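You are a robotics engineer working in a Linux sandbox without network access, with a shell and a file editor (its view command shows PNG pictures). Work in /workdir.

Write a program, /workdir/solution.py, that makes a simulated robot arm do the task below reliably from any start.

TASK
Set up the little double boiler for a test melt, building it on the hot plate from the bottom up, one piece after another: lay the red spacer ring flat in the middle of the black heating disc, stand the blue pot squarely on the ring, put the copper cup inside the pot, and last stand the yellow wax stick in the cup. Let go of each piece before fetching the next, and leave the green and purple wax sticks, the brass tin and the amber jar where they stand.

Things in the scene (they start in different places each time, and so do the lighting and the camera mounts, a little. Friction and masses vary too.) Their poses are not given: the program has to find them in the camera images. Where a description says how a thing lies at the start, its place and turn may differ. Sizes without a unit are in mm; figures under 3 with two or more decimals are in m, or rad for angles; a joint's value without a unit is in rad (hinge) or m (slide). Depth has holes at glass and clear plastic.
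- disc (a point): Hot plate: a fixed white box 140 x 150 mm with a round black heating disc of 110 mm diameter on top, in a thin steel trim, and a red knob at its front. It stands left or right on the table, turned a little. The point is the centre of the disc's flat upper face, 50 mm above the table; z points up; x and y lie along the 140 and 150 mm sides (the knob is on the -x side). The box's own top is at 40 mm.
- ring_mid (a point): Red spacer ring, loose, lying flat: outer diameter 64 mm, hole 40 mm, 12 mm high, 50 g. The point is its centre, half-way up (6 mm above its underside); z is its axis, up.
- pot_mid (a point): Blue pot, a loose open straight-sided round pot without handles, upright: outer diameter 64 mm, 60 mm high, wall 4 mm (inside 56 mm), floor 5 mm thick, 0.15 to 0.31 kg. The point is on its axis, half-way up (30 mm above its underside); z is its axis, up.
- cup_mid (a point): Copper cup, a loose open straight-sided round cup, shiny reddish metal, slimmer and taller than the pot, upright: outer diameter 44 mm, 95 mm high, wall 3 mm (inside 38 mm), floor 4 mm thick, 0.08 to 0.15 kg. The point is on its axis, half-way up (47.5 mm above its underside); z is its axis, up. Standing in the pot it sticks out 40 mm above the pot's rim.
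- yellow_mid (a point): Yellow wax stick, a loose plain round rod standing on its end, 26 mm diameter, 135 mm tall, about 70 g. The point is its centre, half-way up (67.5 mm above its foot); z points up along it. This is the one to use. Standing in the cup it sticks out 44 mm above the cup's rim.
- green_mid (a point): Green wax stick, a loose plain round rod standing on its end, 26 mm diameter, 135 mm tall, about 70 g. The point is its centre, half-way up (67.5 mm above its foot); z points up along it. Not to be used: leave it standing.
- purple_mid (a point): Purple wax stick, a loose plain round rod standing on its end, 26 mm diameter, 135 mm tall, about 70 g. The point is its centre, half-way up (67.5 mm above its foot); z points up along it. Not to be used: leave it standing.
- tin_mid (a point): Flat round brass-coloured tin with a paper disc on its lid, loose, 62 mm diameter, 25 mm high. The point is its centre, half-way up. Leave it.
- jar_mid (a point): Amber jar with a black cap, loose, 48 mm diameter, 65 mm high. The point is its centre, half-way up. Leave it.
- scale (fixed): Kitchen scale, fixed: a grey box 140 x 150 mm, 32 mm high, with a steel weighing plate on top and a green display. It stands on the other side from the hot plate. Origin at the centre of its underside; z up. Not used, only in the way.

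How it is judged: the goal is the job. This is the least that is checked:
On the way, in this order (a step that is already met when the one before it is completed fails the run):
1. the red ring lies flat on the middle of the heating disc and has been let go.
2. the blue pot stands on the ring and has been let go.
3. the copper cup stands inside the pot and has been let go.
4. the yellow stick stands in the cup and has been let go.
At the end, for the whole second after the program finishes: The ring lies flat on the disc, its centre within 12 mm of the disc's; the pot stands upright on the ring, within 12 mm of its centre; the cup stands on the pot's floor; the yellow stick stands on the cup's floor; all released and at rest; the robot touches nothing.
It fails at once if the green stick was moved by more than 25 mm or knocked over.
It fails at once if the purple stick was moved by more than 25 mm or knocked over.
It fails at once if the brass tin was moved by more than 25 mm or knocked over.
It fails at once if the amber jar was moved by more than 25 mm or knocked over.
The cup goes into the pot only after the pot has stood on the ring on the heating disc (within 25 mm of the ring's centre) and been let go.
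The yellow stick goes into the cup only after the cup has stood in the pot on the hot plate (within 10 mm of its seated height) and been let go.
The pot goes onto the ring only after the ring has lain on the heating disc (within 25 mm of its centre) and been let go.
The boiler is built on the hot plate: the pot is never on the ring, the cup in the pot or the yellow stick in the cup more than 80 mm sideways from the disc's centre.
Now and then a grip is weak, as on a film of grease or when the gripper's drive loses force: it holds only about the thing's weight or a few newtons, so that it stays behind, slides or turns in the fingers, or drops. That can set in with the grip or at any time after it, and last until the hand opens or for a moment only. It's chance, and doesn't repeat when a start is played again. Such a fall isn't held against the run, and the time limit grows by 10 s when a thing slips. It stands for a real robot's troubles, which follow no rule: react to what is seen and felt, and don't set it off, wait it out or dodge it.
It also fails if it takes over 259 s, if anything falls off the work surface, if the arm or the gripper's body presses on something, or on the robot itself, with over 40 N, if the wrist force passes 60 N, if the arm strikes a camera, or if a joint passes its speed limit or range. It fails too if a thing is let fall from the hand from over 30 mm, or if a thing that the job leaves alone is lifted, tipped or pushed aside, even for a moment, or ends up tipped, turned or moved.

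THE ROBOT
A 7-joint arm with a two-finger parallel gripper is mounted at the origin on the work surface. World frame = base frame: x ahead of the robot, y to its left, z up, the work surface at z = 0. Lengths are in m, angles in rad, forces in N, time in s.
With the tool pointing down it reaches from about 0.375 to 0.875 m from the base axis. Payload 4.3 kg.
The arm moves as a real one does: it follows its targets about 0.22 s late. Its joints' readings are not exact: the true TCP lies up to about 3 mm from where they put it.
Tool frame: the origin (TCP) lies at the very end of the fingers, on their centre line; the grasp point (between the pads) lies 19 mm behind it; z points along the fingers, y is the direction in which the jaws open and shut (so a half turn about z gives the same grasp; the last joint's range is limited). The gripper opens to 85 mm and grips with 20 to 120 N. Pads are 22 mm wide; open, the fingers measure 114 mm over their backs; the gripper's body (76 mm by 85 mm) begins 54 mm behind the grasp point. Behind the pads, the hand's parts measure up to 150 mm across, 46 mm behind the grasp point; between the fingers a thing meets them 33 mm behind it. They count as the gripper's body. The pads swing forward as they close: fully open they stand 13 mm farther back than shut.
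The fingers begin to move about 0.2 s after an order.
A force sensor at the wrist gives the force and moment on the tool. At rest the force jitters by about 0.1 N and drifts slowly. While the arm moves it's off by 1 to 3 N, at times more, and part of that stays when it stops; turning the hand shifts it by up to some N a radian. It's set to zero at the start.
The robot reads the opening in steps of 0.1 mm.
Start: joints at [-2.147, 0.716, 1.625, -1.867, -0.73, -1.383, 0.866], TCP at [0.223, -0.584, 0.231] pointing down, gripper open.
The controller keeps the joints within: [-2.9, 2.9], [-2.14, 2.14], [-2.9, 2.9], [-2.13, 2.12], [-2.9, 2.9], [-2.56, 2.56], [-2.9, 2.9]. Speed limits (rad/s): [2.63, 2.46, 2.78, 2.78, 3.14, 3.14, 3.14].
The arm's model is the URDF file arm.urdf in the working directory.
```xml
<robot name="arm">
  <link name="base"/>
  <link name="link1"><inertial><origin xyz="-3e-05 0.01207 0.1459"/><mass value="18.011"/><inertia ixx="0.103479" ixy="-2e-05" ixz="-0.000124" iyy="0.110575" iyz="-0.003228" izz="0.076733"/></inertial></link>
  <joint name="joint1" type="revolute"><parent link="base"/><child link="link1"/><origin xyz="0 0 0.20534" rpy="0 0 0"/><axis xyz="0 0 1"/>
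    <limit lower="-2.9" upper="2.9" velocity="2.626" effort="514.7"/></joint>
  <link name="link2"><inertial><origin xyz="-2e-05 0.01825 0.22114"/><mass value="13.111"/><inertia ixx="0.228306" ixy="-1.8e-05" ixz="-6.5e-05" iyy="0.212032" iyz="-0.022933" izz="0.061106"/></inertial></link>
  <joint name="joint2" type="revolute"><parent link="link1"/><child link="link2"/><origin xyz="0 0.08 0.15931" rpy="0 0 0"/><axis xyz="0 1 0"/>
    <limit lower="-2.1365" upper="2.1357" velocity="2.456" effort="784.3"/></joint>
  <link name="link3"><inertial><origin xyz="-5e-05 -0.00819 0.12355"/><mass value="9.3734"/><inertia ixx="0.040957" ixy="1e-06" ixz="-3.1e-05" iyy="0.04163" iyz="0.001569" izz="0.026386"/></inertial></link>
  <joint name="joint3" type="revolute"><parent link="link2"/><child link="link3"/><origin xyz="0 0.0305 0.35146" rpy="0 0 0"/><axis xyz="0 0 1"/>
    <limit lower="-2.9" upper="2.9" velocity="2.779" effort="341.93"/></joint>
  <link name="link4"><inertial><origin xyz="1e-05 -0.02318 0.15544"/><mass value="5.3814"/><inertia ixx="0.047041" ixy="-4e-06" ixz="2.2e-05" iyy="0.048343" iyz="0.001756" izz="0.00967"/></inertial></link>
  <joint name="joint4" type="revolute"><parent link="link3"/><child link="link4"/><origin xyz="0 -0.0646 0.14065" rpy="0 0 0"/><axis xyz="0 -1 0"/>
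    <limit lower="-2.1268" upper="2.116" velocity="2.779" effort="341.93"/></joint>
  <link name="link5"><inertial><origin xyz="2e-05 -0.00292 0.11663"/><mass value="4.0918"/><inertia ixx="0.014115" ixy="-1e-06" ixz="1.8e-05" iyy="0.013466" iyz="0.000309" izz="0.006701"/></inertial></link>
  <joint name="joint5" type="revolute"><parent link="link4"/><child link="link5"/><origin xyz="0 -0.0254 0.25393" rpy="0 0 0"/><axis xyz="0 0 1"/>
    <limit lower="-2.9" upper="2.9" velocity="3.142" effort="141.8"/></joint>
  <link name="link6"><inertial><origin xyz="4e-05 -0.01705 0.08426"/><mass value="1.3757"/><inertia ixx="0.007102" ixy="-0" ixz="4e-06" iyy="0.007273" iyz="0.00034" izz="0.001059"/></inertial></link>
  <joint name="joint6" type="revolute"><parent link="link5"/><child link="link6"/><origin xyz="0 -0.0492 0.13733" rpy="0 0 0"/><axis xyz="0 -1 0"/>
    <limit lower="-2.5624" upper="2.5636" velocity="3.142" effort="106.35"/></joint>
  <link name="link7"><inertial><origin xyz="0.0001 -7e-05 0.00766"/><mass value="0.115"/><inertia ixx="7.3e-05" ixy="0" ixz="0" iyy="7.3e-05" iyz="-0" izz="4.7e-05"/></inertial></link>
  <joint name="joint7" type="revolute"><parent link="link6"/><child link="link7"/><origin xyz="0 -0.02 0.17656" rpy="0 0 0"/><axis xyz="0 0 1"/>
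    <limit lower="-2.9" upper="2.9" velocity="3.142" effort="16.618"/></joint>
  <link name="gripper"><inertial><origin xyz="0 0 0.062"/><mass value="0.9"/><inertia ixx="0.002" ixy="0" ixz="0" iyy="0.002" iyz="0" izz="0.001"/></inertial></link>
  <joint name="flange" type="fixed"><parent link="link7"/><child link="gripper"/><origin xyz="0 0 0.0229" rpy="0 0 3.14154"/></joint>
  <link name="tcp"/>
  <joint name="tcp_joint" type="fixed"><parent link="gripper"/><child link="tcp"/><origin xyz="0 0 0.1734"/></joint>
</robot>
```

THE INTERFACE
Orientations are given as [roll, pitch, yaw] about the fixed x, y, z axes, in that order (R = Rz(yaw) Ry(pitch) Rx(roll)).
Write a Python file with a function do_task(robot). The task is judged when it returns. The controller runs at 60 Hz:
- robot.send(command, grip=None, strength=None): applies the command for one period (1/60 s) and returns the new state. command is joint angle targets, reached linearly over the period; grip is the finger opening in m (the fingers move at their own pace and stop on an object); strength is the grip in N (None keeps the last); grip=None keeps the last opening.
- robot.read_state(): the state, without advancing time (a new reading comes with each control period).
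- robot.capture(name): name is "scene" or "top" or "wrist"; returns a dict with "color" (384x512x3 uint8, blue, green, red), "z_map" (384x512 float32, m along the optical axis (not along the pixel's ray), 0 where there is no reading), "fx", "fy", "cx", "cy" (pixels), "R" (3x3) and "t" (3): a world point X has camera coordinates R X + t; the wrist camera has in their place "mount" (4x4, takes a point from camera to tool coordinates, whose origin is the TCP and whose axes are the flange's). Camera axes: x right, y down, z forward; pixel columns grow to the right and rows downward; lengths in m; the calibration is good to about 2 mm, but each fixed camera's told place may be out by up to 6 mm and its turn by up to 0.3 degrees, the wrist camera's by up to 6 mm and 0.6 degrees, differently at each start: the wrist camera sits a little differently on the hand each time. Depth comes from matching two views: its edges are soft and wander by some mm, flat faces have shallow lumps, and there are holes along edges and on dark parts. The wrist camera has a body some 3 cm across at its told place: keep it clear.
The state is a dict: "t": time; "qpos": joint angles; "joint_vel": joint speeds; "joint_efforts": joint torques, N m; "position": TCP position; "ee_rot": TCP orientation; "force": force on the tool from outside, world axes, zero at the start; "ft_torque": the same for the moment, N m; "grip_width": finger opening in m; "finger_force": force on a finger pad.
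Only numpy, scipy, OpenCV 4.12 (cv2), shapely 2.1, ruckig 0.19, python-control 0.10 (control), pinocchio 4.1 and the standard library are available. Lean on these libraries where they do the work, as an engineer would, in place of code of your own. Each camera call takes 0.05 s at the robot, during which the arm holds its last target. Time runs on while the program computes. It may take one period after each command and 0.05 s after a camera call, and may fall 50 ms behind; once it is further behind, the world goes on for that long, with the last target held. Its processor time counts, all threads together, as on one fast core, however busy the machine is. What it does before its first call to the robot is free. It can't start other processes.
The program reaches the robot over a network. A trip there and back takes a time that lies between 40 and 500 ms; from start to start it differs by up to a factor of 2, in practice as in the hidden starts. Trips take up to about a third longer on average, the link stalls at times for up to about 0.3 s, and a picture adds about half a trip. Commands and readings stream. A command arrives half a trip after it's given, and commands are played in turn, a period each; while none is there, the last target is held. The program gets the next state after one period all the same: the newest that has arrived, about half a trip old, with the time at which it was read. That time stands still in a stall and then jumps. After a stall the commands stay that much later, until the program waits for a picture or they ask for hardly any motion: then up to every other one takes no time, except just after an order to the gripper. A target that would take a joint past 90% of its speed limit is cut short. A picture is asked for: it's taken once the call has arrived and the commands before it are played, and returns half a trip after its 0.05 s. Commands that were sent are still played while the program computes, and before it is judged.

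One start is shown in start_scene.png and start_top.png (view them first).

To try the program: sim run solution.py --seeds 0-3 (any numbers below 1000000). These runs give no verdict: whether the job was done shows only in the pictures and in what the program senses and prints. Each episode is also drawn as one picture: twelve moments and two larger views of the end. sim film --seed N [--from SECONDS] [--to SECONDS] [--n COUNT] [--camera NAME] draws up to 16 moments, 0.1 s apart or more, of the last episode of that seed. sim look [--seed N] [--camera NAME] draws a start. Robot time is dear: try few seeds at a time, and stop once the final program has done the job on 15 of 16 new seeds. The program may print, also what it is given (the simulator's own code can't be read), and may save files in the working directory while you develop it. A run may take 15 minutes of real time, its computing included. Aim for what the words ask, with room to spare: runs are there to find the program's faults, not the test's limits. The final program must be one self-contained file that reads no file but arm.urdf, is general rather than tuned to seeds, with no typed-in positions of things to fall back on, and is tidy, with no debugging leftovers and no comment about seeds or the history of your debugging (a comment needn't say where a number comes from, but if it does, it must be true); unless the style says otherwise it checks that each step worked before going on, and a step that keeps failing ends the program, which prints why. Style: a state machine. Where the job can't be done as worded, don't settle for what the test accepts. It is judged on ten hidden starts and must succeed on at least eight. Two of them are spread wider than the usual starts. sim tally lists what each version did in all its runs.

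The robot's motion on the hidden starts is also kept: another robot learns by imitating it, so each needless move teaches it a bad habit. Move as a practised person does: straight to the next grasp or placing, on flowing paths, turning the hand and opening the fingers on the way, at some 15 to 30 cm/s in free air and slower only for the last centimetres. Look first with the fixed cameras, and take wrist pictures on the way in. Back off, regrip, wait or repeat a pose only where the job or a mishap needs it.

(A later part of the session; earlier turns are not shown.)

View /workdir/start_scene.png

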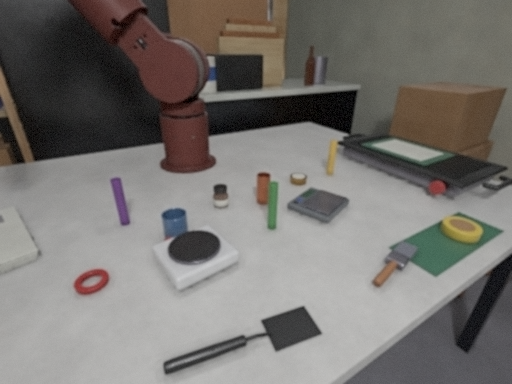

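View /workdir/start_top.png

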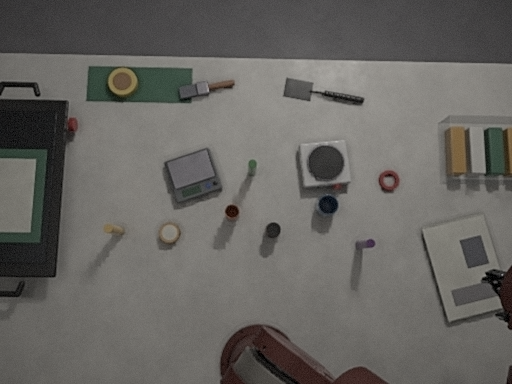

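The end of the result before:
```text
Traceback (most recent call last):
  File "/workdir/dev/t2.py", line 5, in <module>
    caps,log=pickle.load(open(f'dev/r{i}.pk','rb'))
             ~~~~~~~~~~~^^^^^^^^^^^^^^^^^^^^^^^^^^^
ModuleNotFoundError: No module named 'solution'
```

```bash
cd /workdir; sed -i '1i import sys; sys.path.insert(0,"/workdir")' dev/core.py; python3 dev/t2.py
```

```text

-14 9.27 [468.1 317.2  -1.7] [0.1 0.1 0.1] 85.0 0.0
-8 9.3 [468.  317.1  -2.1] [ 0.  -0.  -0.2] 84.5 0.0
-4 9.37 [468.  316.8  -2.6] [ 0.1  0.1 -0.1] 76.1 0.0
0 9.43 [468.3 316.7  -2.7] [0.1 0.  0.1] 67.0 0.0
1 9.45 [468.4 316.6  -2.7] [-1.   0.   3.2] 64.7 2.5
2 9.47 [468.5 316.6  -2.6] [-6.6  1.9 32. ] 63.5 24.9
4 9.63 [469.1 315.9  -2.3] [-3.1  3.3 18.6] 63.2 28.1
8 9.7 [469.1 315.9  -2.3] [-3.3  3.3 18.9] 63.2 28.2
20 9.93 [469.1 315.9  -2.3] [-3.4  3.1 18.8] 63.2 28.2
45 10.34 [469.1 315.9  -2.3] [-3.2  3.  18.9] 63.2 28.2

-14 21.59 [440.8 -65.2  21.8] [ 0.1  0.1 -0.3] 85.0 0.0
-8 21.69 [440.6 -65.5  20. ] [-0.2  0.2 -0.2] 83.6 0.0
-4 21.77 [441.5 -65.5  19.7] [0.3 0.5 0.1] 73.8 0.0
0 21.83 [442.4 -65.4  19.8] [-0.3  0.4  0.1] 64.7 0.0
1 21.85 [442.6 -65.4  19.8] [-7.2  3.2 41. ] 63.0 26.5
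2 21.87 [442.8 -65.4  19.9] [-4.9  0.1 27.8] 62.9 26.3
4 21.9 [442.9 -65.4  19.9] [-5.8 -0.1 27.5] 62.9 26.4
8 21.99 [442.9 -65.4  19.9] [-6.  -0.4 29. ] 62.9 26.6
20 22.15 [442.9 -65.4  19.9] [-6.2 -0.2 28.9] 62.9 26.7
45 22.62 [442.9 -65.4  19.9] [-5.5 -0.3 28.8] 62.9 26.7

-14 34.21 [499.7  72.8  62.8] [-0.3  0.2 -0.1] 66.0 0.0
-8 34.31 [499.2  72.4  60.5] [-0.3  0.2 -0.1] 66.0 0.0
-4 34.39 [499.1  72.3  59.7] [-0.2 -0.  -0.1] 57.8 0.0
0 34.39 [499.1  72.3  59.7] [-0.2 -0.  -0.1] 57.8 0.0
1 34.53 [499.3  72.4  59.7] [-4.2 -1.1 25.5] 44.0 27.9
2 34.55 [499.3  72.4  59.7] [-4.1 -0.9 25. ] 44.0 27.7
4 34.58 [499.3  72.4  59.7] [-4.  -1.1 25. ] 44.0 27.8
8 34.67 [499.3  72.4  59.7] [-4.1 -0.9 25.5] 44.0 27.8
20 34.82 [499.3  72.4  59.7] [-4.1 -1.  25.5] 44.0 27.8
45 35.29 [499.3  72.4  59.7] [-4.1 -0.9 25.5] 44.0 27.8

-14 46.31 [552.6  32.5 103.2] [-0.2 -0.  -0.4] 48.1 0.0
-8 46.42 [552.   32.2 100.5] [-0.3  0.4 -0.4] 48.1 0.0
-4 46.49 [552.   32.2  99.9] [-0.3  0.3 -0.5] 40.9 0.0
0 46.56 [552.2  32.2  99.8] [-0.1 -0.   0. ] 31.1 0.0
1 46.68 [552.3  32.3  99.8] [-1.  -0.5  3.5] 24.3 30.5
2 46.7 [552.3  32.3  99.8] [-0.9 -0.4  3.6] 24.3 30.5
4 46.73 [552.3  32.3  99.8] [-0.9 -0.6  3.5] 24.3 30.5
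8 46.8 [552.3  32.3  99.8] [-1.  -0.4  3.5] 24.3 30.5
20 46.99 [552.3  32.4  99.8] [-1.1 -0.7  4.7] 24.3 30.5
45 47.33 [552.3  32.5  99.8] [-1.3 -1.2  6.8] 24.3 30.8

-14 7.56 [ 460.1 -192.6   -1.1] [ 0.1  0.3 -0.2] 85.0 0.0
-8 7.62 [ 459.8 -192.7   -2. ] [-0.   0.5 -0.5] 82.6 0.0
-4 7.68 [ 459.7 -192.7   -2.4] [0.3 0.2 0.1] 73.8 0.0
0 7.75 [ 459.9 -192.7   -2.4] [-0.1 -1.3  1.5] 64.7 0.6
1 7.77 [ 459.9 -192.8   -2.4] [-2.9  5.6 35.5] 62.9 26.1
2 7.78 [ 459.9 -192.8   -2.3] [-4.8  8.  33.1] 62.8 24.9
4 7.82 [ 460.  -193.    -2.2] [-1.4  7.5 27.4] 62.6 26.1
8 7.92 [ 460.  -193.4   -2. ] [-1.2  4.3 15.9] 62.5 28.8
20 8.12 [ 460.1 -193.4   -2. ] [-4.5  1.8 17.2] 62.5 28.9
45 8.54 [ 460.1 -193.4   -2. ] [-4.4  1.9 17.1] 62.5 28.9

-14 19.45 [482.3  88.7  23. ] [0.3 0.  0. ] 85.0 0.0
-8 19.55 [481.9  88.3  21.5] [ 0.2  0.3 -0.4] 82.6 0.0
-4 19.59 [481.8  88.3  21.2] [ 0.2  0.1 -0.1] 77.2 0.0
0 19.66 [481.9  88.4  21.1] [0.  0.3 0.1] 68.2 0.0
1 19.68 [481.9  88.4  21.1] [-1.9 -5.5  6.8] 65.9 3.2
2 19.69 [482.   88.4  21.1] [-3.4  3.3 39.3] 63.7 26.2
4 19.73 [482.   88.4  21.1] [-4.   4.6 37.9] 63.7 26.3
8 19.79 [482.   88.4  21.1] [-4.5  3.  34.2] 63.7 26.0
20 20.01 [482.   88.4  21.1] [-4.5  3.4 34.6] 63.7 25.9
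45 20.45 [482.   88.4  21.1] [-4.5  3.3 34.5] 63.7 25.9

-14 31.9 [500.  -50.9  63.6] [ 0.2  0.3 -0.3] 66.0 0.0
-8 31.97 [499.7 -51.   62.3] [0.2 0.7 0. ] 66.0 0.0
-4 32.03 [499.7 -51.1  61.7] [ 0.2  0.4 -0.2] 63.6 0.0
0 32.1 [499.8 -51.1  61.6] [ 0.2  0.4 -0.1] 54.1 0.0
1 32.23 [500.  -51.   61.7] [-0.8  0.5 17.7] 43.2 29.6
2 32.25 [500.  -51.   61.6] [-1.   0.5 19.1] 43.2 29.7
4 32.28 [500.  -51.   61.7] [-0.8  0.6 18.4] 43.2 29.6
8 32.37 [500.  -51.   61.7] [-0.7  0.6 18.3] 43.2 29.6
20 32.57 [500.  -51.   61.7] [-0.8  0.5 18.5] 43.2 29.6
45 33.02 [500.1 -51.   61.7] [-0.9  0.3  9.5] 43.2 29.0

-14 43.85 [554.4  61.1 104.7] [0.5 0.5 0.3] 48.1 0.0
-8 43.95 [553.9  60.8 101.3] [0.4 0.2 0.3] 48.1 0.0
-4 44.02 [553.7  60.6  99.9] [0.1 0.4 0.3] 48.1 0.0
0 44.19 [554.   60.6  99.2] [0.1 0.3 0.3] 27.3 0.0
1 44.21 [554.   60.7  99.2] [0.3 0.1 0.9] 24.7 4.0
2 44.23 [554.1  60.7  99.3] [0.  0.3 6.5] 24.3 29.1
4 44.26 [554.1  60.7  99.2] [-0.3  0.3  9.1] 24.3 29.3
8 44.33 [554.1  60.7  99.2] [-0.4  0.3  9.2] 24.3 29.3
20 44.52 [554.1  60.6  99.2] [-0.5  0.5  9.3] 24.3 29.3
45 44.77 [554.2  60.6  99.2] [-0.5  0.3  9.2] 24.3 29.3
```

```bash
cd /workdir; cat > dev/edit1.py <<'E'
s=open('solution.py').read()
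def rep(a,b):
    global s
    assert s.count(a)==1,(a,s.count(a)); s=s.replace(a,b)
def between(a,b,new):
    global s
    i=s.index(a); j=s.index(b,i); s=s[:i]+new+s[j:]
rep('''PAD_CENTRE = 0.019          # grasp point, behind the TCP
''','')
rep('''GRIP_FORCE = 30.0
BLOCKED_FORCE = 10.0
''','''GRIP_FORCE = 22.0           # light, as the closing pads also press the piece down
BLOCKED_FORCE = 9.0
RELEASE_GAP = 0.0012        # the arm is stiff, so a piece is let go just above its seat
UPRIGHT = np.radians(10)    # a piece that leans less is standing
MAX_SKEW = np.radians(15)   # a piece that sits more askew in the hand is regrasped
''')
rep("MAX_TRIES = 5               # per piece","MAX_TRIES = 8               # approaches per piece")
rep('''        return min(FULL_OPENING, 2 * self.radius + 0.022)
''','''        return min(FULL_OPENING, 2 * self.radius + 0.022)

    @property
    def squeeze(self):
        """Just under the diameter: fingers that lose the piece stay almost as wide as it."""
        return 2 * self.radius - 0.004
''')
between('''    @property
    def seat(self):''','    def moved','''    @property
    def lowest(self):
        return self.outline()[:, 2].min()

''')
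rep('''    return Piece(kind, np.array([x, y, z]), UP)
''','''    return Piece(kind, np.array([x, y, z]), UP)


def centred(kind, middle, axis):
    return Piece(kind, middle - kind.height / 2 * axis, axis)
''')
rep('''        rays = np.dstack([(cols - shot["cx"]) / shot["fx"], (rows - shot["cy"]) / shot["fy"],
                          np.ones(rows.shape)])
        self.local = rays *''','''        self.rays = np.dstack([(cols - shot["cx"]) / shot["fx"], (rows - shot["cy"]) / shot["fy"],
                               np.ones(rows.shape)])
        self.local = self.rays *''')
rep('''    def silhouette(''','''    def arm_mask(self):
        """The pixels on and around the arm, in a top view."""
        high = (self.valid & (self.points[..., 2] > 0.23)).astype(np.uint8)
        return cv2.dilate(cv2.morphologyEx(high, cv2.MORPH_OPEN, disk(1)), disk(5)) > 0

    def silhouette(''')
rep('''def top_view(shot):
    """A top picture, shifted so that the table lies at z = 0."""''','''def top_view(shot, shift=(0.0, 0.0)):
    """A top picture, levelled so that the table lies at z = 0 and shifted sideways."""''')
rep('''    view.set_frame(frame)
    return view
''','''    frame[:2, 3] += shift
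    view.set_frame(frame)
    return view
''')
between('def blobs(','def spot_disc','''def patches(view, mask):
    """Each patch of a mask that lies in the workspace of a top view, with its points."""
    mask = cv2.morphologyEx((mask & ~view.arm_mask()).astype(np.uint8), cv2.MORPH_CLOSE, disk(1))
    count, labels, stats, _ = cv2.connectedComponentsWithStats(mask)
    usable = view.valid & in_workspace(view.points)
    for label in range(1, count):
        area = stats[label, cv2.CC_STAT_AREA]
        if 25 < area < 1500:
            patch = labels == label
            if (patch & usable).sum() > 0.3 * area:
                yield patch, view.points[patch & usable]


def spot_standing(view, kind):
    """The piece that stands on the table and best matches the kind, or None."""
    best, best_overlap = None, 0.2
    for patch, points in patches(view, view.coloured(kind)):
        level = np.percentile(points[:, 2], 95)
        if abs(level - 0.85 * kind.height) > 0.012 + 0.45 * kind.height:
            continue
        if kind.bore:
            # Depth is poor on a thin rim, so go by the direction to the patch.
            ray = view.frame[:3, :3] @ view.rays[patch].mean(axis=0)
            x, y, _ = view.eye + ray * (0.8 * kind.height - view.eye[2]) / ray[2]
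        else:
            x, y = np.median(points[points[:, 2] > level - 0.025][:, :2], axis=0)
        piece = standing(kind, x, y)
        expected = view.silhouette(piece, 0)
        overlap = (expected & patch).sum() / (expected | patch).sum()
        if overlap > best_overlap:
            best, best_overlap = piece, overlap
    return best


def spot_lost(view, kind, first_view, first_place):
    """A rough stand-in for a lost piece, from the largest new patch of its colour, or None."""
    others = first_view.coloured(kind) & ~first_view.silhouette(first_place, 4) & ~first_view.arm_mask()
    others = cv2.dilate(others.astype(np.uint8), disk(2)) > 0
    found = [points for _, points in patches(view, view.coloured(kind) & ~others)]
    if not found:
        return None
    points = max(found, key=len)
    x, y = np.median(points[:, :2], axis=0)
    return standing(kind, x, y, max(0.0, np.percentile(points[:, 2], 95) - kind.height))


''')
rep("    across, half = start.cross_axes(), start.kind.height / 2\n","    across = start.cross_axes()\n")
rep('''        axis /= norm(axis)
        return Piece(start.kind, start.middle + x[:3] - half * axis, axis)''','''        return centred(start.kind, start.middle + x[:3], axis / norm(axis))''')
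between('def best_fit','def calibrate_wrist','''def best_fit(points, eye, starts, stiffness, enough=0.88):
    """The first fit with enough of the points on it, else the best fair one, else None."""
    best, best_share = None, 0.6
    for start in starts:
        piece, share = fit_piece(points, eye, start, stiffness)
        if share > best_share:
            best, best_share = piece, share
        if share > enough:
            break
    return best


def standing_under(kind, points):
    """The standing piece whose top is at the highest of the points."""
    level = np.percentile(points[:, 2], 97)
    rim = points[abs(points[:, 2] - level) < 0.005]
    x, y = np.percentile(rim[:, :2], [2, 98], axis=0).mean(axis=0)
    return standing(kind, x, y, level - kind.height)


def measure_standing(view, guess, reach):
    """A piece that stands close to the guess, or None."""
    points = piece_points(view, guess, reach)
    if len(points) < MIN_POINTS:
        return None
    piece = best_fit(points, view.eye, [standing_under(guess.kind, points), guess], 3.0)
    if piece is None or piece.lean > UPRIGHT or piece.foot[2] < -0.008:
        return None
    return piece


def measure_fallen(view, guess):
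    """A piece somewhere around the guess, whichever way it lies, or None."""
    kind = guess.kind
    mask = cv2.erode(view.coloured(kind).astype(np.uint8), disk(2))
    mask &= norm(view.points[..., :2] - guess.middle[:2]) < kind.height / 2 + 0.08
    count, labels, stats, _ = cv2.connectedComponentsWithStats(cv2.dilate(mask, disk(4)))
    best, best_count = None, MIN_POINTS
    for label in 1 + np.argsort(-stats[1:, cv2.CC_STAT_AREA])[:2]:
        cloud = view.points[(labels == label) & (mask > 0) & view.valid]
        if len(cloud) < best_count:
            continue
        points = thin(cloud, 300)
        upright = standing_under(kind, points)
        middle = np.percentile(points, [2, 98], axis=0).mean(axis=0)
        middle[2] = np.median(points[:, 2]) - 0.7 * min(kind.radius, kind.height)
        long_way = np.linalg.svd(points - points.mean(axis=0), full_matrices=False)[2][0]
        starts = [upright, centred(kind, upright.middle, -UP), centred(kind, middle, long_way)]
        starts += [centred(kind, middle, np.array([np.cos(turn), np.sin(turn), 0]))
                   for turn in np.arange(8) * np.pi / 4]
        piece = best_fit(points, view.eye, starts, 0.0, enough=1.0)
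        if piece is None:
            continue
        piece = best_fit(points, view.eye, [piece, centred(kind, piece.middle, -piece.axis)], 0.0, 1.0)
        if piece is None or piece.lowest < -0.008:
            continue
        if not kind.floor and piece.axis[2] < 0:
            piece = centred(kind, piece.middle, -piece.axis)
        best, best_count = piece, len(cloud)
    return best


def measure_held(view, hand, held):
    """The piece in the hand, in tool axes, or None. It may have slid or turned."""
    points = piece_points(view, held.moved(hand), 0.04)
    if len(points) < MIN_POINTS:
        return None
    pivot, starts = np.array([0, 0, -0.012]), []
    for turn in np.radians([0, 30, -30, 65, -65]):
        rotation = pin.rpy.rpyToMatrix(0, turn, 0)
        for slide in (0, 0.01, 0.02, 0.03):
            foot = pivot + rotation @ (held.foot - slide * held.axis - pivot)
            starts.append(Piece(held.kind, foot, rotation @ held.axis).moved(hand))
    piece = best_fit(points, view.eye, starts, 0.3)
    return piece and piece.moved(np.linalg.inv(hand))


''')
rep("MAX_TRIES = 8 ","MIN_POINTS = 60             # for a fit\nMAX_TRIES = 8 ")
rep('''        keep &= norm(view.points[..., :2]) > 0.2
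''','''        keep &= (norm(view.points[..., :2]) > 0.2) & ~view.arm_mask()
''')
between('def descent_path','# ---------------------------------------------------------------- moving','''def descent_path(start, goal, straight):
    """A path that lines up on the way down and ends with a vertical stretch."""
    gate = goal + lifted(straight)
    share = np.linspace(0, 1, 30)
    poses = start + np.outer(share ** 2 * (3 - 2 * share), gate - start)
    poses[:, 2] = np.linspace(start[2], gate[2], len(share))
    return resample(np.vstack([poses, goal]), 0.002)


''')
rep('''def pad_setback''','''def lifted(height):
    return np.array([0, 0, height, 0, 0])


def pad_setback''')
rep('''def hand_points''','''def fingertip_drop(width, tilt):
    """How far the lowest corner of a pad lies below the TCP."""
    return PAD_SIDE * np.sin(abs(tilt)) - pad_setback(width) * np.cos(tilt)


def grasp_pose(piece, yaw, tilt=0.0):
    """The hand pose that takes the piece near its top, clear of the palm and the ground."""
    kind = piece.kind
    pose = np.array([0, 0, 0, yaw, tilt])
    forward = hand_frame(pose)[:3, 2]
    skew = np.arccos(np.clip(-forward @ piece.axis, -1, 1))
    inset = 0.2 * kind.height
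    aim = piece.top - inset * piece.axis
    room = kind.grasp_depth if skew < MAX_SKEW else 0.046
    to_palm = room - inset * np.cos(skew) - kind.radius * np.sin(skew) * (skew >= MAX_SKEW)
    to_ground = aim[2] - piece.lowest - 0.003 - fingertip_drop(2 * kind.radius, tilt)
    pose[:3] = aim + min(to_palm, to_ground / np.cos(tilt)) * forward
    return pose


def upright_tilt(held):
    """The tilt of the hand that holds the piece upright."""
    return np.arctan2(held.axis[0], -held.axis[2])


def place_pose(held, seat, rim, yaw):
    """The hand pose that stands the held piece on a seat, with the fingers above its rim."""
    pose = np.array([0, 0, 0, yaw, upright_tilt(held)])
    pose[:3] = seat + RELEASE_GAP * UP - transform(hand_frame(pose), held.foot)
    pose[2] = max(pose[2], rim + 0.0025 + fingertip_drop(2 * held.kind.radius, pose[4]))
    return pose


def hand_points''')
rep('''            joints.append(q.copy())
''','''            if joints and np.any(abs(q - joints[-1]) > 0.3):
                return None
            joints.append(q.copy())
''')
rep("< 0.0015\n\n    def follow","< 0.002\n\n    def follow")
rep('''        self.pose = np.r_[''','''        self.grip_force = GRIP_FORCE
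        self.pose = np.r_['''.replace("        self.grip_force = GRIP_FORCE\n",""))
between('class State(Enum)','def do_task','''class State(Enum):
    SURVEY = auto()     # find everything with the top camera
    APPROACH = auto()   # go above the piece and measure it
    LEAN_IN = auto()    # tilt the hand to a piece that has fallen over
    GRASP = auto()
    CARRY = auto()      # take the piece above its seat
    ALIGN = auto()      # measure the piece in the hand, and its seat
    SET_ASIDE = auto()  # take the piece above a free spot, to stand it there
    LOWER = auto()
    RELEASE = auto()    # let go and see where the piece stands
    ADVANCE = auto()    # the piece is seated: on to the next
    LOST = auto()       # the piece has left the hand
    SEARCH = auto()     # find it again with the top camera
    WITHDRAW = auto()
    DONE = auto()


class Boiler:
    """The state machine. Each state's method does its part, checks it and names the next state."""

    def __init__(self, robot):
        self.arm = Arm(robot)
        self.stage = 0              # index into ORDER of the piece in work
        self.tries = dict.fromkeys(ORDER, 0)
        self.first_view = None      # the top view of the start
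        self.first_places = {}      # the pieces in it
        self.shift = np.zeros(2)    # the top camera's error, as the wrist camera finds it
        self.mount = None           # the wrist camera's, once calibrated
        self.fixed = None           # terrain of all that is left alone
        self.disc = None
        self.pieces = {}            # last known pose of each piece that is not in the hand
        self.picked = None          # where the piece in the hand was taken from
        self.held = None            # the piece in the hand, in tool axes
        self.spot = None            # where on the table it is to be stood, if not on the boiler
        self.redo_support = False   # the piece below it has to be seen to first
        self.rise = 0.0             # how far the hand must go straight up to be free

    def run(self):
        state = State.SURVEY
        try:
            while state is not State.DONE:
                state = getattr(self, state.name.lower())()
            self.say("the boiler is built")
        except GiveUp as reason:
            self.say(f"giving up in {state.name} with the {self.kind.name}: {reason}")

    # What is known

    @property
    def kind(self):
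        return ORDER[self.stage]

    @property
    def support(self):
        return self.pieces[ORDER[self.stage - 1]] if self.stage else None

    def say(self, text):
        print(f"{self.arm.state['t']:6.1f} s  {text}")

    def seat(self, stage):
        """Where the foot of a stage's piece belongs, and the height of the rim around it."""
        seat, rim = self.disc.copy(), self.disc[2]
        for kind in ORDER[:stage]:
            rim = seat[2] + kind.height
            seat = np.r_[self.pieces[kind].middle[:2], seat[2] + (kind.floor or kind.height)]
        return seat, rim

    def destination(self):
        return self.seat(self.stage) if self.spot is None else (self.spot, self.spot[2])

    def seated(self, piece):
        error = piece.foot - self.seat(ORDER.index(piece.kind))[0]
        return norm(error[:2]) < piece.kind.play and abs(error[2]) < 0.005 and piece.lean < UPRIGHT

    def terrain(self, without=()):
        return self.fixed.plus([piece for kind, piece in self.pieces.items() if kind not in without])

    def body(self):
        """Points on the hand and on what it holds, with room for that to slide."""
        points = hand_points(self.kind.opening)
        if self.held:
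            slid = replace(self.held, foot=self.held.foot - 0.012 * self.held.axis)
            points = np.vstack([points, slid.outline(6), slid.foot])
        return points

    def dropped(self):
        return self.arm.state["grip_width"] < self.kind.squeeze + 0.0008

    # Looking and moving

    def look(self, grip=None):
        """A wrist view, taken once the arm and the fingers have caught up with their orders."""
        self.arm.hold(0.35, grip)
        shot = self.arm.capture("wrist")
        hand = self.arm.frame()
        view = View(shot, hand @ (shot["mount"] if self.mount is None else self.mount),
                    self.first_view.white)
        if self.mount is None:
            self.mount = calibrate_wrist(view, hand, self.arm.state["grip_width"])
            view.set_frame(hand @ self.mount)
        return view

    def correct_top_camera(self, shift):
        self.shift = shift
        frame = np.eye(4)
        frame[:2, 3] = shift
        self.first_view.set_frame(frame @ self.first_view.frame)
        self.first_places = {kind: piece.moved(frame) for kind, piece in self.first_places.items()}
        self.pieces = dict(self.first_places)
        self.disc = transform(frame, self.disc)
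        self.fixed = Terrain.seen(self.first_view, self.first_places.values())

    def yaws(self, step=7.5):
        return self.arm.pose[3] + np.radians(np.arange(-270, 271, step))

    def ranked(self, goals, without, ground):
        """The goals that the hand fits into, those with room and little turning first."""
        terrain, body = self.terrain(without), self.body()
        costs = {}
        for index, goal in enumerate(goals):
            gap = terrain.clearance(goal, body, ground)
            if gap >= 0:
                effort = abs(goal[3] - self.arm.pose[3]) + 5 * norm(goal[:2] - self.arm.pose[:2])
                costs[index] = effort + 0.04 / (gap + 0.006) - 40 * gap
        return [goals[index] for index in sorted(costs, key=costs.get)]

    def travel(self, goals, height):
        """Go to a height above the first goal that can be reached. False if the piece was lost."""
        arm, terrain, body = self.arm, self.terrain(), self.body()
        for goal in goals:
            hover = goal + lifted(height)
            hover[2] = max(hover[2], terrain.safe_height(hover, body))
            path = arc_path(arm.pose, hover, terrain, body, self.rise)
            joints = arm.solve(path)
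            if joints is None or abs(joints[-1, 6]) > 2.6:
                continue
            if arm.solve(resample([hover, goal]), joints[-1]) is None:
                continue
            rise, self.rise = self.rise, 0.0
            if self.held:
                return arm.follow(path, TRAVEL_SPEED, abort=self.dropped)
            return arm.follow(path, TRAVEL_SPEED, grip=self.kind.opening, grip_after=rise)
        raise GiveUp("the hand has no room there, or the arm cannot reach")

    def descend(self, goal, straight):
        """Go down to the goal. False, after backing off, if something was in the way."""
        arm = self.arm
        start, rest = arm.pose.copy(), arm.state["force"]
        touches = []

        def trouble():
            if (norm(arm.state["force"] - rest) > BLOCKED_FORCE
                    and arm.state["position"][2] > goal[2] + 0.004):
                touches.append(arm.state["position"][2])
            return bool(touches) or (self.held is not None and self.dropped())

        if arm.follow(descent_path(start, goal, straight), DESCENT_SPEED, touch=True, abort=trouble):
            if self.held:
                arm.hold(2.0, until=lambda: trouble() or arm.arrived())
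        if touches:
            self.say("the way down is blocked")
            arm.follow(resample([arm.pose, arm.pose + lifted(start[2] - arm.pose[2])]), DESCENT_SPEED)
        return not trouble()

    # The states

    def survey(self):
        for _ in range(3):
            view = top_view(self.arm.capture("top"))
            self.disc = spot_disc(view)
            self.pieces = {kind: spot_standing(view, kind) for kind in ORDER}
            missing = [kind.name for kind in ORDER if self.pieces[kind] is None]
            missing += ["disc"] * (self.disc is None)
            if not missing:
                self.first_view, self.first_places = view, dict(self.pieces)
                self.fixed = Terrain.seen(view, self.pieces.values())
                return State.APPROACH
        raise GiveUp(f"the top camera does not show: {', '.join(missing)}")

    def approach(self):
        kind, guess = self.kind, self.pieces[self.kind]
        self.tries[kind] += 1
        if self.tries[kind] > MAX_TRIES:
            raise GiveUp(f"not done after {MAX_TRIES} approaches")
        if guess.lean < UPRIGHT:
            goals = [grasp_pose(guess, yaw) for yaw in self.yaws()]
            goals = self.ranked(goals, [kind], guess.lowest) + [goals[len(goals) // 2] + lifted(0.06)]
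            self.travel(goals, kind.grasp_depth + 0.055)
        else:
            # Look at one end of a lying vessel, to tell its mouth from its floor.
            self.travel([np.r_[guess.middle + 0.07 * np.array([np.cos(yaw), np.sin(yaw), 1.3]), yaw, 0]
                         for yaw in self.yaws_along(guess)], 0.0)
        first_look = self.mount is None
        view = self.look()
        found = measure_standing(view, guess, 0.03) if guess.lean < UPRIGHT else None
        if found and first_look:
            self.correct_top_camera(found.foot[:2] - guess.foot[:2])
        found = found or measure_fallen(view, guess)
        if found is None:
            self.say(f"the {kind.name} is not where it was expected")
            return State.SEARCH
        self.pieces[kind] = found
        if self.seated(found):
            return State.ADVANCE
        if found.lean > UPRIGHT:
            self.say(f"the {kind.name} leans by {np.degrees(found.lean):.0f} degrees")
            end_unseen = kind.floor and guess.lean < UPRIGHT and found.lean > 1.0
            return State.APPROACH if end_unseen else State.LEAN_IN
        surprise = norm(found.top[:2] - self.arm.pose[:2])
        gap = self.terrain([kind]).clearance(grasp_pose(found, self.arm.pose[3]), self.body(), found.lowest)
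        if surprise > 0.03 or gap < 0 or (gap < 0.006 and surprise > 0.004):
            return State.APPROACH
        return State.GRASP

    def yaws_along(self, piece):
        """The yaws with the jaws across a leaning piece, nearest first."""
        yaws = np.arctan2(piece.axis[1], piece.axis[0]) + np.pi * np.arange(-3, 4)
        return sorted(yaws, key=lambda yaw: abs(yaw - self.arm.pose[3]))[:4]

    def lean_in(self):
        kind, piece = self.kind, self.pieces[self.kind]
        if piece.lean > np.radians(115):
            raise GiveUp("it lies upside down")
        ends = [piece]
        if not kind.floor and piece.lean > np.radians(75):
            ends.append(centred(kind, piece.middle, -piece.axis))
        goals = []
        for tilt in np.radians([45, 32, 20, 8]):
            goals += self.ranked(
                [grasp_pose(end, yaw, -np.sign(end.axis[:2] @ [np.cos(yaw), np.sin(yaw)])
                            * min(tilt, end.lean))
                 for end in ends for yaw in self.yaws_along(piece)], [kind], piece.lowest)
        self.travel(goals, 0.05)
        backward = -hand_frame(self.arm.pose)[:3, 2]
        self.pieces[kind] = max(ends, key=lambda end: end.axis @ backward)
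        return State.GRASP

    def grasp(self):
        arm, kind, piece = self.arm, self.kind, self.pieces[self.kind]
        if not self.descend(grasp_pose(piece, *arm.pose[3:]), kind.grasp_depth + 0.01):
            return State.APPROACH
        self.rise = kind.grasp_depth + 0.025
        arm.hold(2.5, kind.squeeze, until=lambda: arm.state["finger_force"] > 0.5 * GRIP_FORCE
                 or abs(arm.state["grip_width"] - 2 * kind.radius) < 0.0005 and arm.state["finger_force"] > 0.1
                 or self.dropped())
        if self.dropped() or arm.state["grip_width"] > 2 * kind.radius + 0.005:
            self.say(f"the fingers did not close on the {kind.name}")
            arm.hold(0.4, kind.opening)
            return State.APPROACH
        self.picked = self.pieces.pop(kind)
        self.held = self.picked.moved(np.linalg.inv(arm.frame()))
        self.spot = None
        return State.CARRY if abs(upright_tilt(self.held)) < MAX_SKEW else State.SET_ASIDE

    def carry(self):
        seat, rim = self.destination()
        goals = [place_pose(self.held, seat, rim, yaw) for yaw in self.yaws()]
        goals = self.ranked(goals, ORDER[:self.stage], DISC_HEIGHT)
        return State.ALIGN if self.travel(goals, rim - seat[2] + 0.042) else State.LOST

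    def set_aside(self):
        terrain = self.terrain()
        spots = np.mgrid[0.35:0.72:0.03, -0.42:0.43:0.03, 0:1].reshape(3, -1).T
        spots = spots[(terrain.under(spots, 0.075) == 0) & (abs(norm(spots) - 0.56) < 0.16)]
        spots = sorted(spots, key=lambda spot: norm(spot[:2] - self.arm.pose[:2]))[:24:3]
        goals = [place_pose(self.held, spot, 0.0, yaw) for spot in spots for yaw in self.yaws(30)]
        if not self.travel(self.ranked(goals, (), 0.0), 0.042):
            return State.LOST
        self.spot = np.r_[transform(hand_frame(self.arm.pose), self.held.foot)[:2], 0.0]
        return State.ALIGN

    def align(self):
        view = self.look()
        if self.dropped():
            return State.LOST
        held = measure_held(view, self.arm.frame(), self.held)
        if held and norm(held.foot - self.held.foot) > 0.006:
            self.say(f"the {self.kind.name} has moved {1000 * norm(held.foot - self.held.foot):.0f} mm in the hand")
        self.held = held or self.held
        if self.spot is not None:
            return State.LOWER
        if held is None or abs(upright_tilt(held)) > MAX_SKEW:
            self.say(f"the {self.kind.name} does not sit well in the hand")
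            return State.SET_ASIDE
        if self.support is None:
            disc = measure_disc(view, self.disc)
            self.disc = self.disc if disc is None else disc
            return State.LOWER
        support, seen = self.support, measure_standing(view, self.support, 0.015)
        if seen and norm(seen.top[:2] - support.top[:2]) < 0.005:
            seen = centred(support.kind, (seen.top + support.top) / 2 - support.kind.height / 2 * UP, UP)
        if seen and self.seated(seen):
            self.pieces[support.kind] = seen
        elif self.tries[self.kind] > 1:
            self.say(f"the {support.kind.name} is no longer in its place")
            self.redo_support = True
            return State.SET_ASIDE
        return State.LOWER

    def lower(self):
        seat, rim = self.destination()
        if self.descend(place_pose(self.held, seat, rim, self.arm.pose[3]), rim - seat[2] + 0.012):
            return State.RELEASE
        if self.dropped():
            return State.LOST
        self.tries[self.kind] += 1
        if self.tries[self.kind] > MAX_TRIES:
            raise GiveUp("it will not go down on its seat")
        return State.ALIGN

    def release(self):
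        kind, expected = self.kind, self.held.moved(self.arm.frame())
        self.held, self.rise = None, kind.grasp_depth + 0.035
        found = measure_standing(self.look(kind.opening), expected, 0.015)
        self.pieces[kind] = found or standing(kind, *expected.foot)
        if self.spot is None and found and self.seated(found):
            return State.ADVANCE
        self.say(f"the {kind.name} is " + ("not seated" if self.spot is None else "set aside"))
        if self.redo_support:
            self.stage, self.redo_support = self.stage - 1, False
        return State.APPROACH

    def advance(self):
        error = self.pieces[self.kind].foot - self.seat(self.stage)[0]
        self.say(f"the {self.kind.name} is seated, {1000 * norm(error[:2]):.1f} mm off centre")
        if self.kind is ORDER[-1]:
            return State.WITHDRAW
        self.stage += 1
        return State.APPROACH

    def lost(self):
        kind, place = self.kind, self.arm.state["position"]
        self.say(f"the {kind.name} slipped from the hand")
        self.held, self.redo_support = None, False
        seat, _ = self.seat(self.stage)
        self.rise = 0.0
        if norm(place[:2] - seat[:2]) < 0.02:
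            self.pieces[kind], self.rise = standing(kind, *seat), 0.03
            self.arm.hold(0.4, kind.opening)
        elif norm(place[:2] - self.picked.top[:2]) < 0.04:
            self.pieces[kind] = self.picked
        else:
            return State.SEARCH
        return State.APPROACH

    def search(self):
        kind = self.kind
        self.pieces.pop(kind, None)
        side = np.sign(self.arm.pose[1])
        for bearing in (None, 1.2 * side, -1.2 * side):
            if bearing:
                # Take the arm out of the top camera's way.
                self.rise = max(0.0, 0.25 - self.arm.pose[2])
                self.travel([np.array([0.45 * np.cos(bearing), 0.45 * np.sin(bearing), 0.27, yaw, 0])
                             for yaw in sorted(self.yaws(45), key=lambda yaw: abs(yaw - self.arm.pose[3]))], 0.0)
            self.arm.hold(0.3)
            view = top_view(self.arm.capture("top"), self.shift)
            found = spot_lost(view, kind, self.first_view, self.first_places[kind])
            if found:
                self.pieces[kind] = found
                return State.APPROACH
        raise GiveUp("it is nowhere within reach")

    def withdraw(self):
        arm = self.arm
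        if self.rise:
            arm.follow(resample([arm.pose, arm.pose + lifted(self.rise)]), TRAVEL_SPEED)
        arm.hold(1.5, until=arm.arrived)
        return State.DONE


''')
rep("def hand_points(width, camera):","def hand_points(width):")
rep("level(-camera[2] - 0.02, 0.022, 0.022, camera[0], camera[1])","level(-CAMERA_PLACE[2] - 0.02, 0.022, 0.022, *CAMERA_PLACE[:2])")
rep("FULL_OPENING = 0.085\n","CAMERA_PLACE = (0.077, -0.008, -0.143)      # the wrist camera's, in tool axes\nFULL_OPENING = 0.085\n")
open('solution.py','w').write(s)
E
cp solution.py dev/v1.py; python3 dev/edit1.py
cat > dev/grab.py <<'E'
import pickle
def do_task(robot):
    c=robot.capture('top'); i=0
    while 1:
        try: f=open(f'/workdir/dev/top{i}.pk','xb'); break
        except FileExistsError: i+=1
    pickle.dump(c,f); f.close(); print(i)
E
sim run dev/grab.py --seeds 10-39 | grep -v drawn | grep -E '^seed|^    [0-9]' | paste - - | awk '{printf "%s%s ", $2,$NF}'
cat > dev/t3.py <<'E'
from core import *
import solution as S, glob, time
np.set_printoptions(precision=3,suppress=True,linewidth=200)
ims=[]
for i in range(len(glob.glob('dev/top*.pk'))):
    c=pickle.load(open(f'dev/top{i}.pk','rb')); v=S.top_view(c); d=S.spot_disc(v); P=[S.spot_standing(v,k) for k in S.ORDER]
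    im=c['color'].copy()
    if d is None or None in P: print(i,'MISSING',d,P)
    else:
        T=S.Terrain.seen(v,P); g=[]
        for k,p in enumerate(P):
            t=T.plus(P[k+1:]+[S.standing(q,*d[:2],z) for q,z in zip(S.ORDER[:k],(.05,.062,.067))]); b=S.hand_points(p.kind.opening)
            g.append(max(t.clearance(S.grasp_pose(p,y),b,0) for y in np.radians(np.arange(0,360,7.5))))
        print(i,g,np.array([np.hypot(*p.foot[:2]) for p in P]),d)
    for p in P+[S.Piece(S.Kind('',.055,.001,0,0,0,0,0),d,S.UP)]:
        if p: cv2.drawContours(im,cv2.findContours(v.silhouette(p,3).astype('u1'),0,1)[0],-1,(0,255,0),1)
    ims.append(im[85:295,60:460])
cv2.imwrite('dev/v.png',np.vstack([np.hstack(ims[i:i+5]) for i in range(0,30,5)]))
E
python3 dev/t3.py
```

View /workdir/dev/v.png

```text
10:3 11:1 12:0 13:2 14:4 15:5 16:6 17:7 18:9 19:8 20:10 21:11 22:13 23:12 24:14 25:15 26:16 27:17 28:18 29:19 30:20 31:21 32:23 33:22 34:24 35:25 36:26 37:27 38:28 39:29 0 [0.018, 0.03, 0.03, 0.03] [0.59  0.428 0.492 0.557] [ 0.602 -0.214  0.05 ]
1 [0.03, 0.03, 0.03, 0.03] [0.424 0.556 0.529 0.42 ] [0.579 0.207 0.05 ]
2 MISSING [ 0.59  -0.186  0.05 ] [Piece(kind=Kind(name='ring', radius=0.032, height=0.012, bore=0.02, floor=0.0, hues=(-25, 8), grasp_depth=0.0145, play=0.007), foot=array([0.431, 0.191, 0.   ]), axis=array([0., 0., 1.])), None, Piece(kind=Kind(name='cup', radius=0.022, height=0.095, bore=0.019, floor=0.004, hues=(6, 28), grasp_depth=0.034, play=0.009), foot=array([ 0.457, -0.012,  0.   ]), axis=array([0., 0., 1.])), Piece(kind=Kind(name='stick', radius=0.013, height=0.135, bore=0.0, floor=0.0, hues=(30, 62), grasp_depth=0.036, play=0.009), foot=array([ 0.564, -0.016,  0.   ]), axis=array([0., 0., 1.]))]
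3 MISSING [0.632 0.194 0.05 ] [Piece(kind=Kind(name='ring', radius=0.032, height=0.012, bore=0.02, floor=0.0, hues=(-25, 8), grasp_depth=0.0145, play=0.007), foot=array([ 0.439, -0.213,  0.   ]), axis=array([0., 0., 1.])), None, Piece(kind=Kind(name='cup', radius=0.022, height=0.095, bore=0.019, floor=0.004, hues=(6, 28), grasp_depth=0.034, play=0.009), foot=array([ 0.382, -0.324,  0.   ]), axis=array([0., 0., 1.])), Piece(kind=Kind(name='stick', radius=0.013, height=0.135, bore=0.0, floor=0.0, hues=(30, 62), grasp_depth=0.036, play=0.009), foot=array([0.454, 0.084, 0.   ]), axis=array([0., 0., 1.]))]
4 [0.03, 0.03, 0.03, 0.03] [0.463 0.61  0.586 0.441] [ 0.612 -0.2    0.05 ]
5 MISSING [0.615 0.226 0.05 ] [Piece(kind=Kind(name='ring', radius=0.032, height=0.012, bore=0.02, floor=0.0, hues=(-25, 8), grasp_depth=0.0145, play=0.007), foot=array([0.446, 0.483, 0.   ]), axis=array([0., 0., 1.])), None, Piece(kind=Kind(name='cup', radius=0.022, height=0.095, bore=0.019, floor=0.004, hues=(6, 28), grasp_depth=0.034, play=0.009), foot=array([ 0.34 , -0.387,  0.   ]), axis=array([0., 0., 1.])), Piece(kind=Kind(name='stick', radius=0.013, height=0.135, bore=0.0, floor=0.0, hues=(30, 62), grasp_depth=0.036, play=0.009), foot=array([ 0.53 , -0.042,  0.   ]), axis=array([0., 0., 1.]))]
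6 [0.03, 0.03, 0.03, 0.024] [0.532 0.588 0.667 0.417] [ 0.608 -0.236  0.05 ]
7 [0.03, 0.03, 0.03, 0.03] [0.493 0.694 0.446 0.465] [0.619 0.2   0.05 ]
8 MISSING [ 0.603 -0.189  0.05 ] [None, Piece(kind=Kind(name='pot', radius=0.032, height=0.06, bore=0.028, floor=0.005, hues=(190, 240), grasp_depth=0.04, play=0.007), foot=array([0.449, 0.384, 0.   ]), axis=array([0., 0., 1.])), Piece(kind=Kind(name='cup', radius=0.022, height=0.095, bore=0.019, floor=0.004, hues=(6, 28), grasp_depth=0.034, play=0.009), foot=array([0.443, 0.038, 0.   ]), axis=array([0., 0., 1.])), Piece(kind=Kind(name='stick', radius=0.013, height=0.135, bore=0.0, floor=0.0, hues=(30, 62), grasp_depth=0.036, play=0.009), foot=array([0.69, 0.03, 0.  ]), axis=array([0., 0., 1.]))]
9 [0.03, 0.03, 0.03, 0.03] [0.652 0.488 0.55  0.686] [ 0.634 -0.204  0.05 ]
10 MISSING [ 0.604 -0.236  0.05 ] [Piece(kind=Kind(name='ring', radius=0.032, height=0.012, bore=0.02, floor=0.0, hues=(-25, 8), grasp_depth=0.0145, play=0.007), foot=array([ 0.374, -0.354,  0.   ]), axis=array([0., 0., 1.])), None, Piece(kind=Kind(name='cup', radius=0.022, height=0.095, bore=0.019, floor=0.004, hues=(6, 28), grasp_depth=0.034, play=0.009), foot=array([0.388, 0.253, 0.   ]), axis=array([0., 0., 1.])), Piece(kind=Kind(name='stick', radius=0.013, height=0.135, bore=0.0, floor=0.0, hues=(30, 62), grasp_depth=0.036, play=0.009), foot=array([ 0.565, -0.092,  0.   ]), axis=array([0., 0., 1.]))]
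11 [0.03, 0.03, 0.03, 0.03] [0.643 0.643 0.427 0.524] [0.627 0.221 0.05 ]
12 [0.03, 0.03, 0.03, 0.03] [0.586 0.511 0.55  0.69 ] [0.619 0.212 0.05 ]
13 [0.03, 0.03, 0.03, 0.03] [0.518 0.636 0.57  0.435] [ 0.604 -0.189  0.05 ]
14 [0.03, 0.03, 0.03, 0.03] [0.472 0.559 0.654 0.547] [ 0.606 -0.196  0.05 ]
15 MISSING [0.585 0.184 0.05 ] [Piece(kind=Kind(name='ring', radius=0.032, height=0.012, bore=0.02, floor=0.0, hues=(-25, 8), grasp_depth=0.0145, play=0.007), foot=array([0.485, 0.339, 0.   ]), axis=array([0., 0., 1.])), None, Piece(kind=Kind(name='cup', radius=0.022, height=0.095, bore=0.019, floor=0.004, hues=(6, 28), grasp_depth=0.034, play=0.009), foot=array([0.297, 0.369, 0.   ]), axis=array([0., 0., 1.])), Piece(kind=Kind(name='stick', radius=0.013, height=0.135, bore=0.0, floor=0.0, hues=(30, 62), grasp_depth=0.036, play=0.009), foot=array([ 0.462, -0.064,  0.   ]), axis=array([0., 0., 1.]))]
16 [0.03, 0.03, 0.03, 0.03] [0.696 0.673 0.52  0.44 ] [0.6   0.198 0.05 ]
17 [0.03, 0.03, 0.03, 0.03] [0.437 0.69  0.462 0.521] [ 0.632 -0.199  0.05 ]
18 [0.03, 0.03, 0.03, 0.03] [0.58  0.546 0.424 0.5  ] [0.623 0.235 0.05 ]
19 [0.03, 0.03, 0.03, 0.03] [0.61  0.451 0.433 0.706] [0.584 0.208 0.05 ]
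20 [0.03, 0.03, 0.03, 0.03] [0.487 0.581 0.458 0.503] [0.588 0.203 0.05 ]
21 [0.03, 0.03, 0.03, 0.03] [0.621 0.696 0.549 0.531] [ 0.625 -0.231  0.05 ]
22 [0.024, 0.024, 0.03, 0.03] [0.45  0.506 0.43  0.703] [ 0.61  -0.215  0.05 ]
23 [0.03, 0.03, 0.03, 0.03] [0.496 0.425 0.547 0.527] [ 0.616 -0.177  0.05 ]
24 MISSING [0.579 0.219 0.05 ] [Piece(kind=Kind(name='ring', radius=0.032, height=0.012, bore=0.02, floor=0.0, hues=(-25, 8), grasp_depth=0.0145, play=0.007), foot=array([ 0.589, -0.067,  0.   ]), axis=array([0., 0., 1.])), None, Piece(kind=Kind(name='cup', radius=0.022, height=0.095, bore=0.019, floor=0.004, hues=(6, 28), grasp_depth=0.034, play=0.009), foot=array([ 0.436, -0.044,  0.   ]), axis=array([0., 0., 1.])), Piece(kind=Kind(name='stick', radius=0.013, height=0.135, bore=0.0, floor=0.0, hues=(30, 62), grasp_depth=0.036, play=0.009), foot=array([ 0.337, -0.394,  0.   ]), axis=array([0., 0., 1.]))]
25 MISSING [ 0.589 -0.232  0.05 ] [Piece(kind=Kind(name='ring', radius=0.032, height=0.012, bore=0.02, floor=0.0, hues=(-25, 8), grasp_depth=0.0145, play=0.007), foot=array([ 0.666, -0.036,  0.   ]), axis=array([0., 0., 1.])), None, Piece(kind=Kind(name='cup', radius=0.022, height=0.095, bore=0.019, floor=0.004, hues=(6, 28), grasp_depth=0.034, play=0.009), foot=array([0.463, 0.194, 0.   ]), axis=array([0., 0., 1.])), Piece(kind=Kind(name='stick', radius=0.013, height=0.135, bore=0.0, floor=0.0, hues=(30, 62), grasp_depth=0.036, play=0.009), foot=array([0.536, 0.154, 0.   ]), axis=array([0., 0., 1.]))]
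26 MISSING [0.59  0.201 0.05 ] [Piece(kind=Kind(name='ring', radius=0.032, height=0.012, bore=0.02, floor=0.0, hues=(-25, 8), grasp_depth=0.0145, play=0.007), foot=array([0.431, 0.06 , 0.   ]), axis=array([0., 0., 1.])), None, Piece(kind=Kind(name='cup', radius=0.022, height=0.095, bore=0.019, floor=0.004, hues=(6, 28), grasp_depth=0.034, play=0.009), foot=array([ 0.467, -0.072,  0.   ]), axis=array([0., 0., 1.])), Piece(kind=Kind(name='stick', radius=0.013, height=0.135, bore=0.0, floor=0.0, hues=(30, 62), grasp_depth=0.036, play=0.009), foot=array([ 0.366, -0.226,  0.   ]), axis=array([0., 0., 1.]))]
27 [0.03, 0.03, 0.03, 0.03] [0.586 0.696 0.427 0.611] [ 0.604 -0.211  0.05 ]
28 [0.03, 0.03, 0.03, 0.03] [0.454 0.488 0.488 0.48 ] [0.611 0.199 0.05 ]
29 [0.03, 0.03, 0.03, 0.03] [0.468 0.603 0.656 0.475] [ 0.613 -0.197  0.05 ]
```

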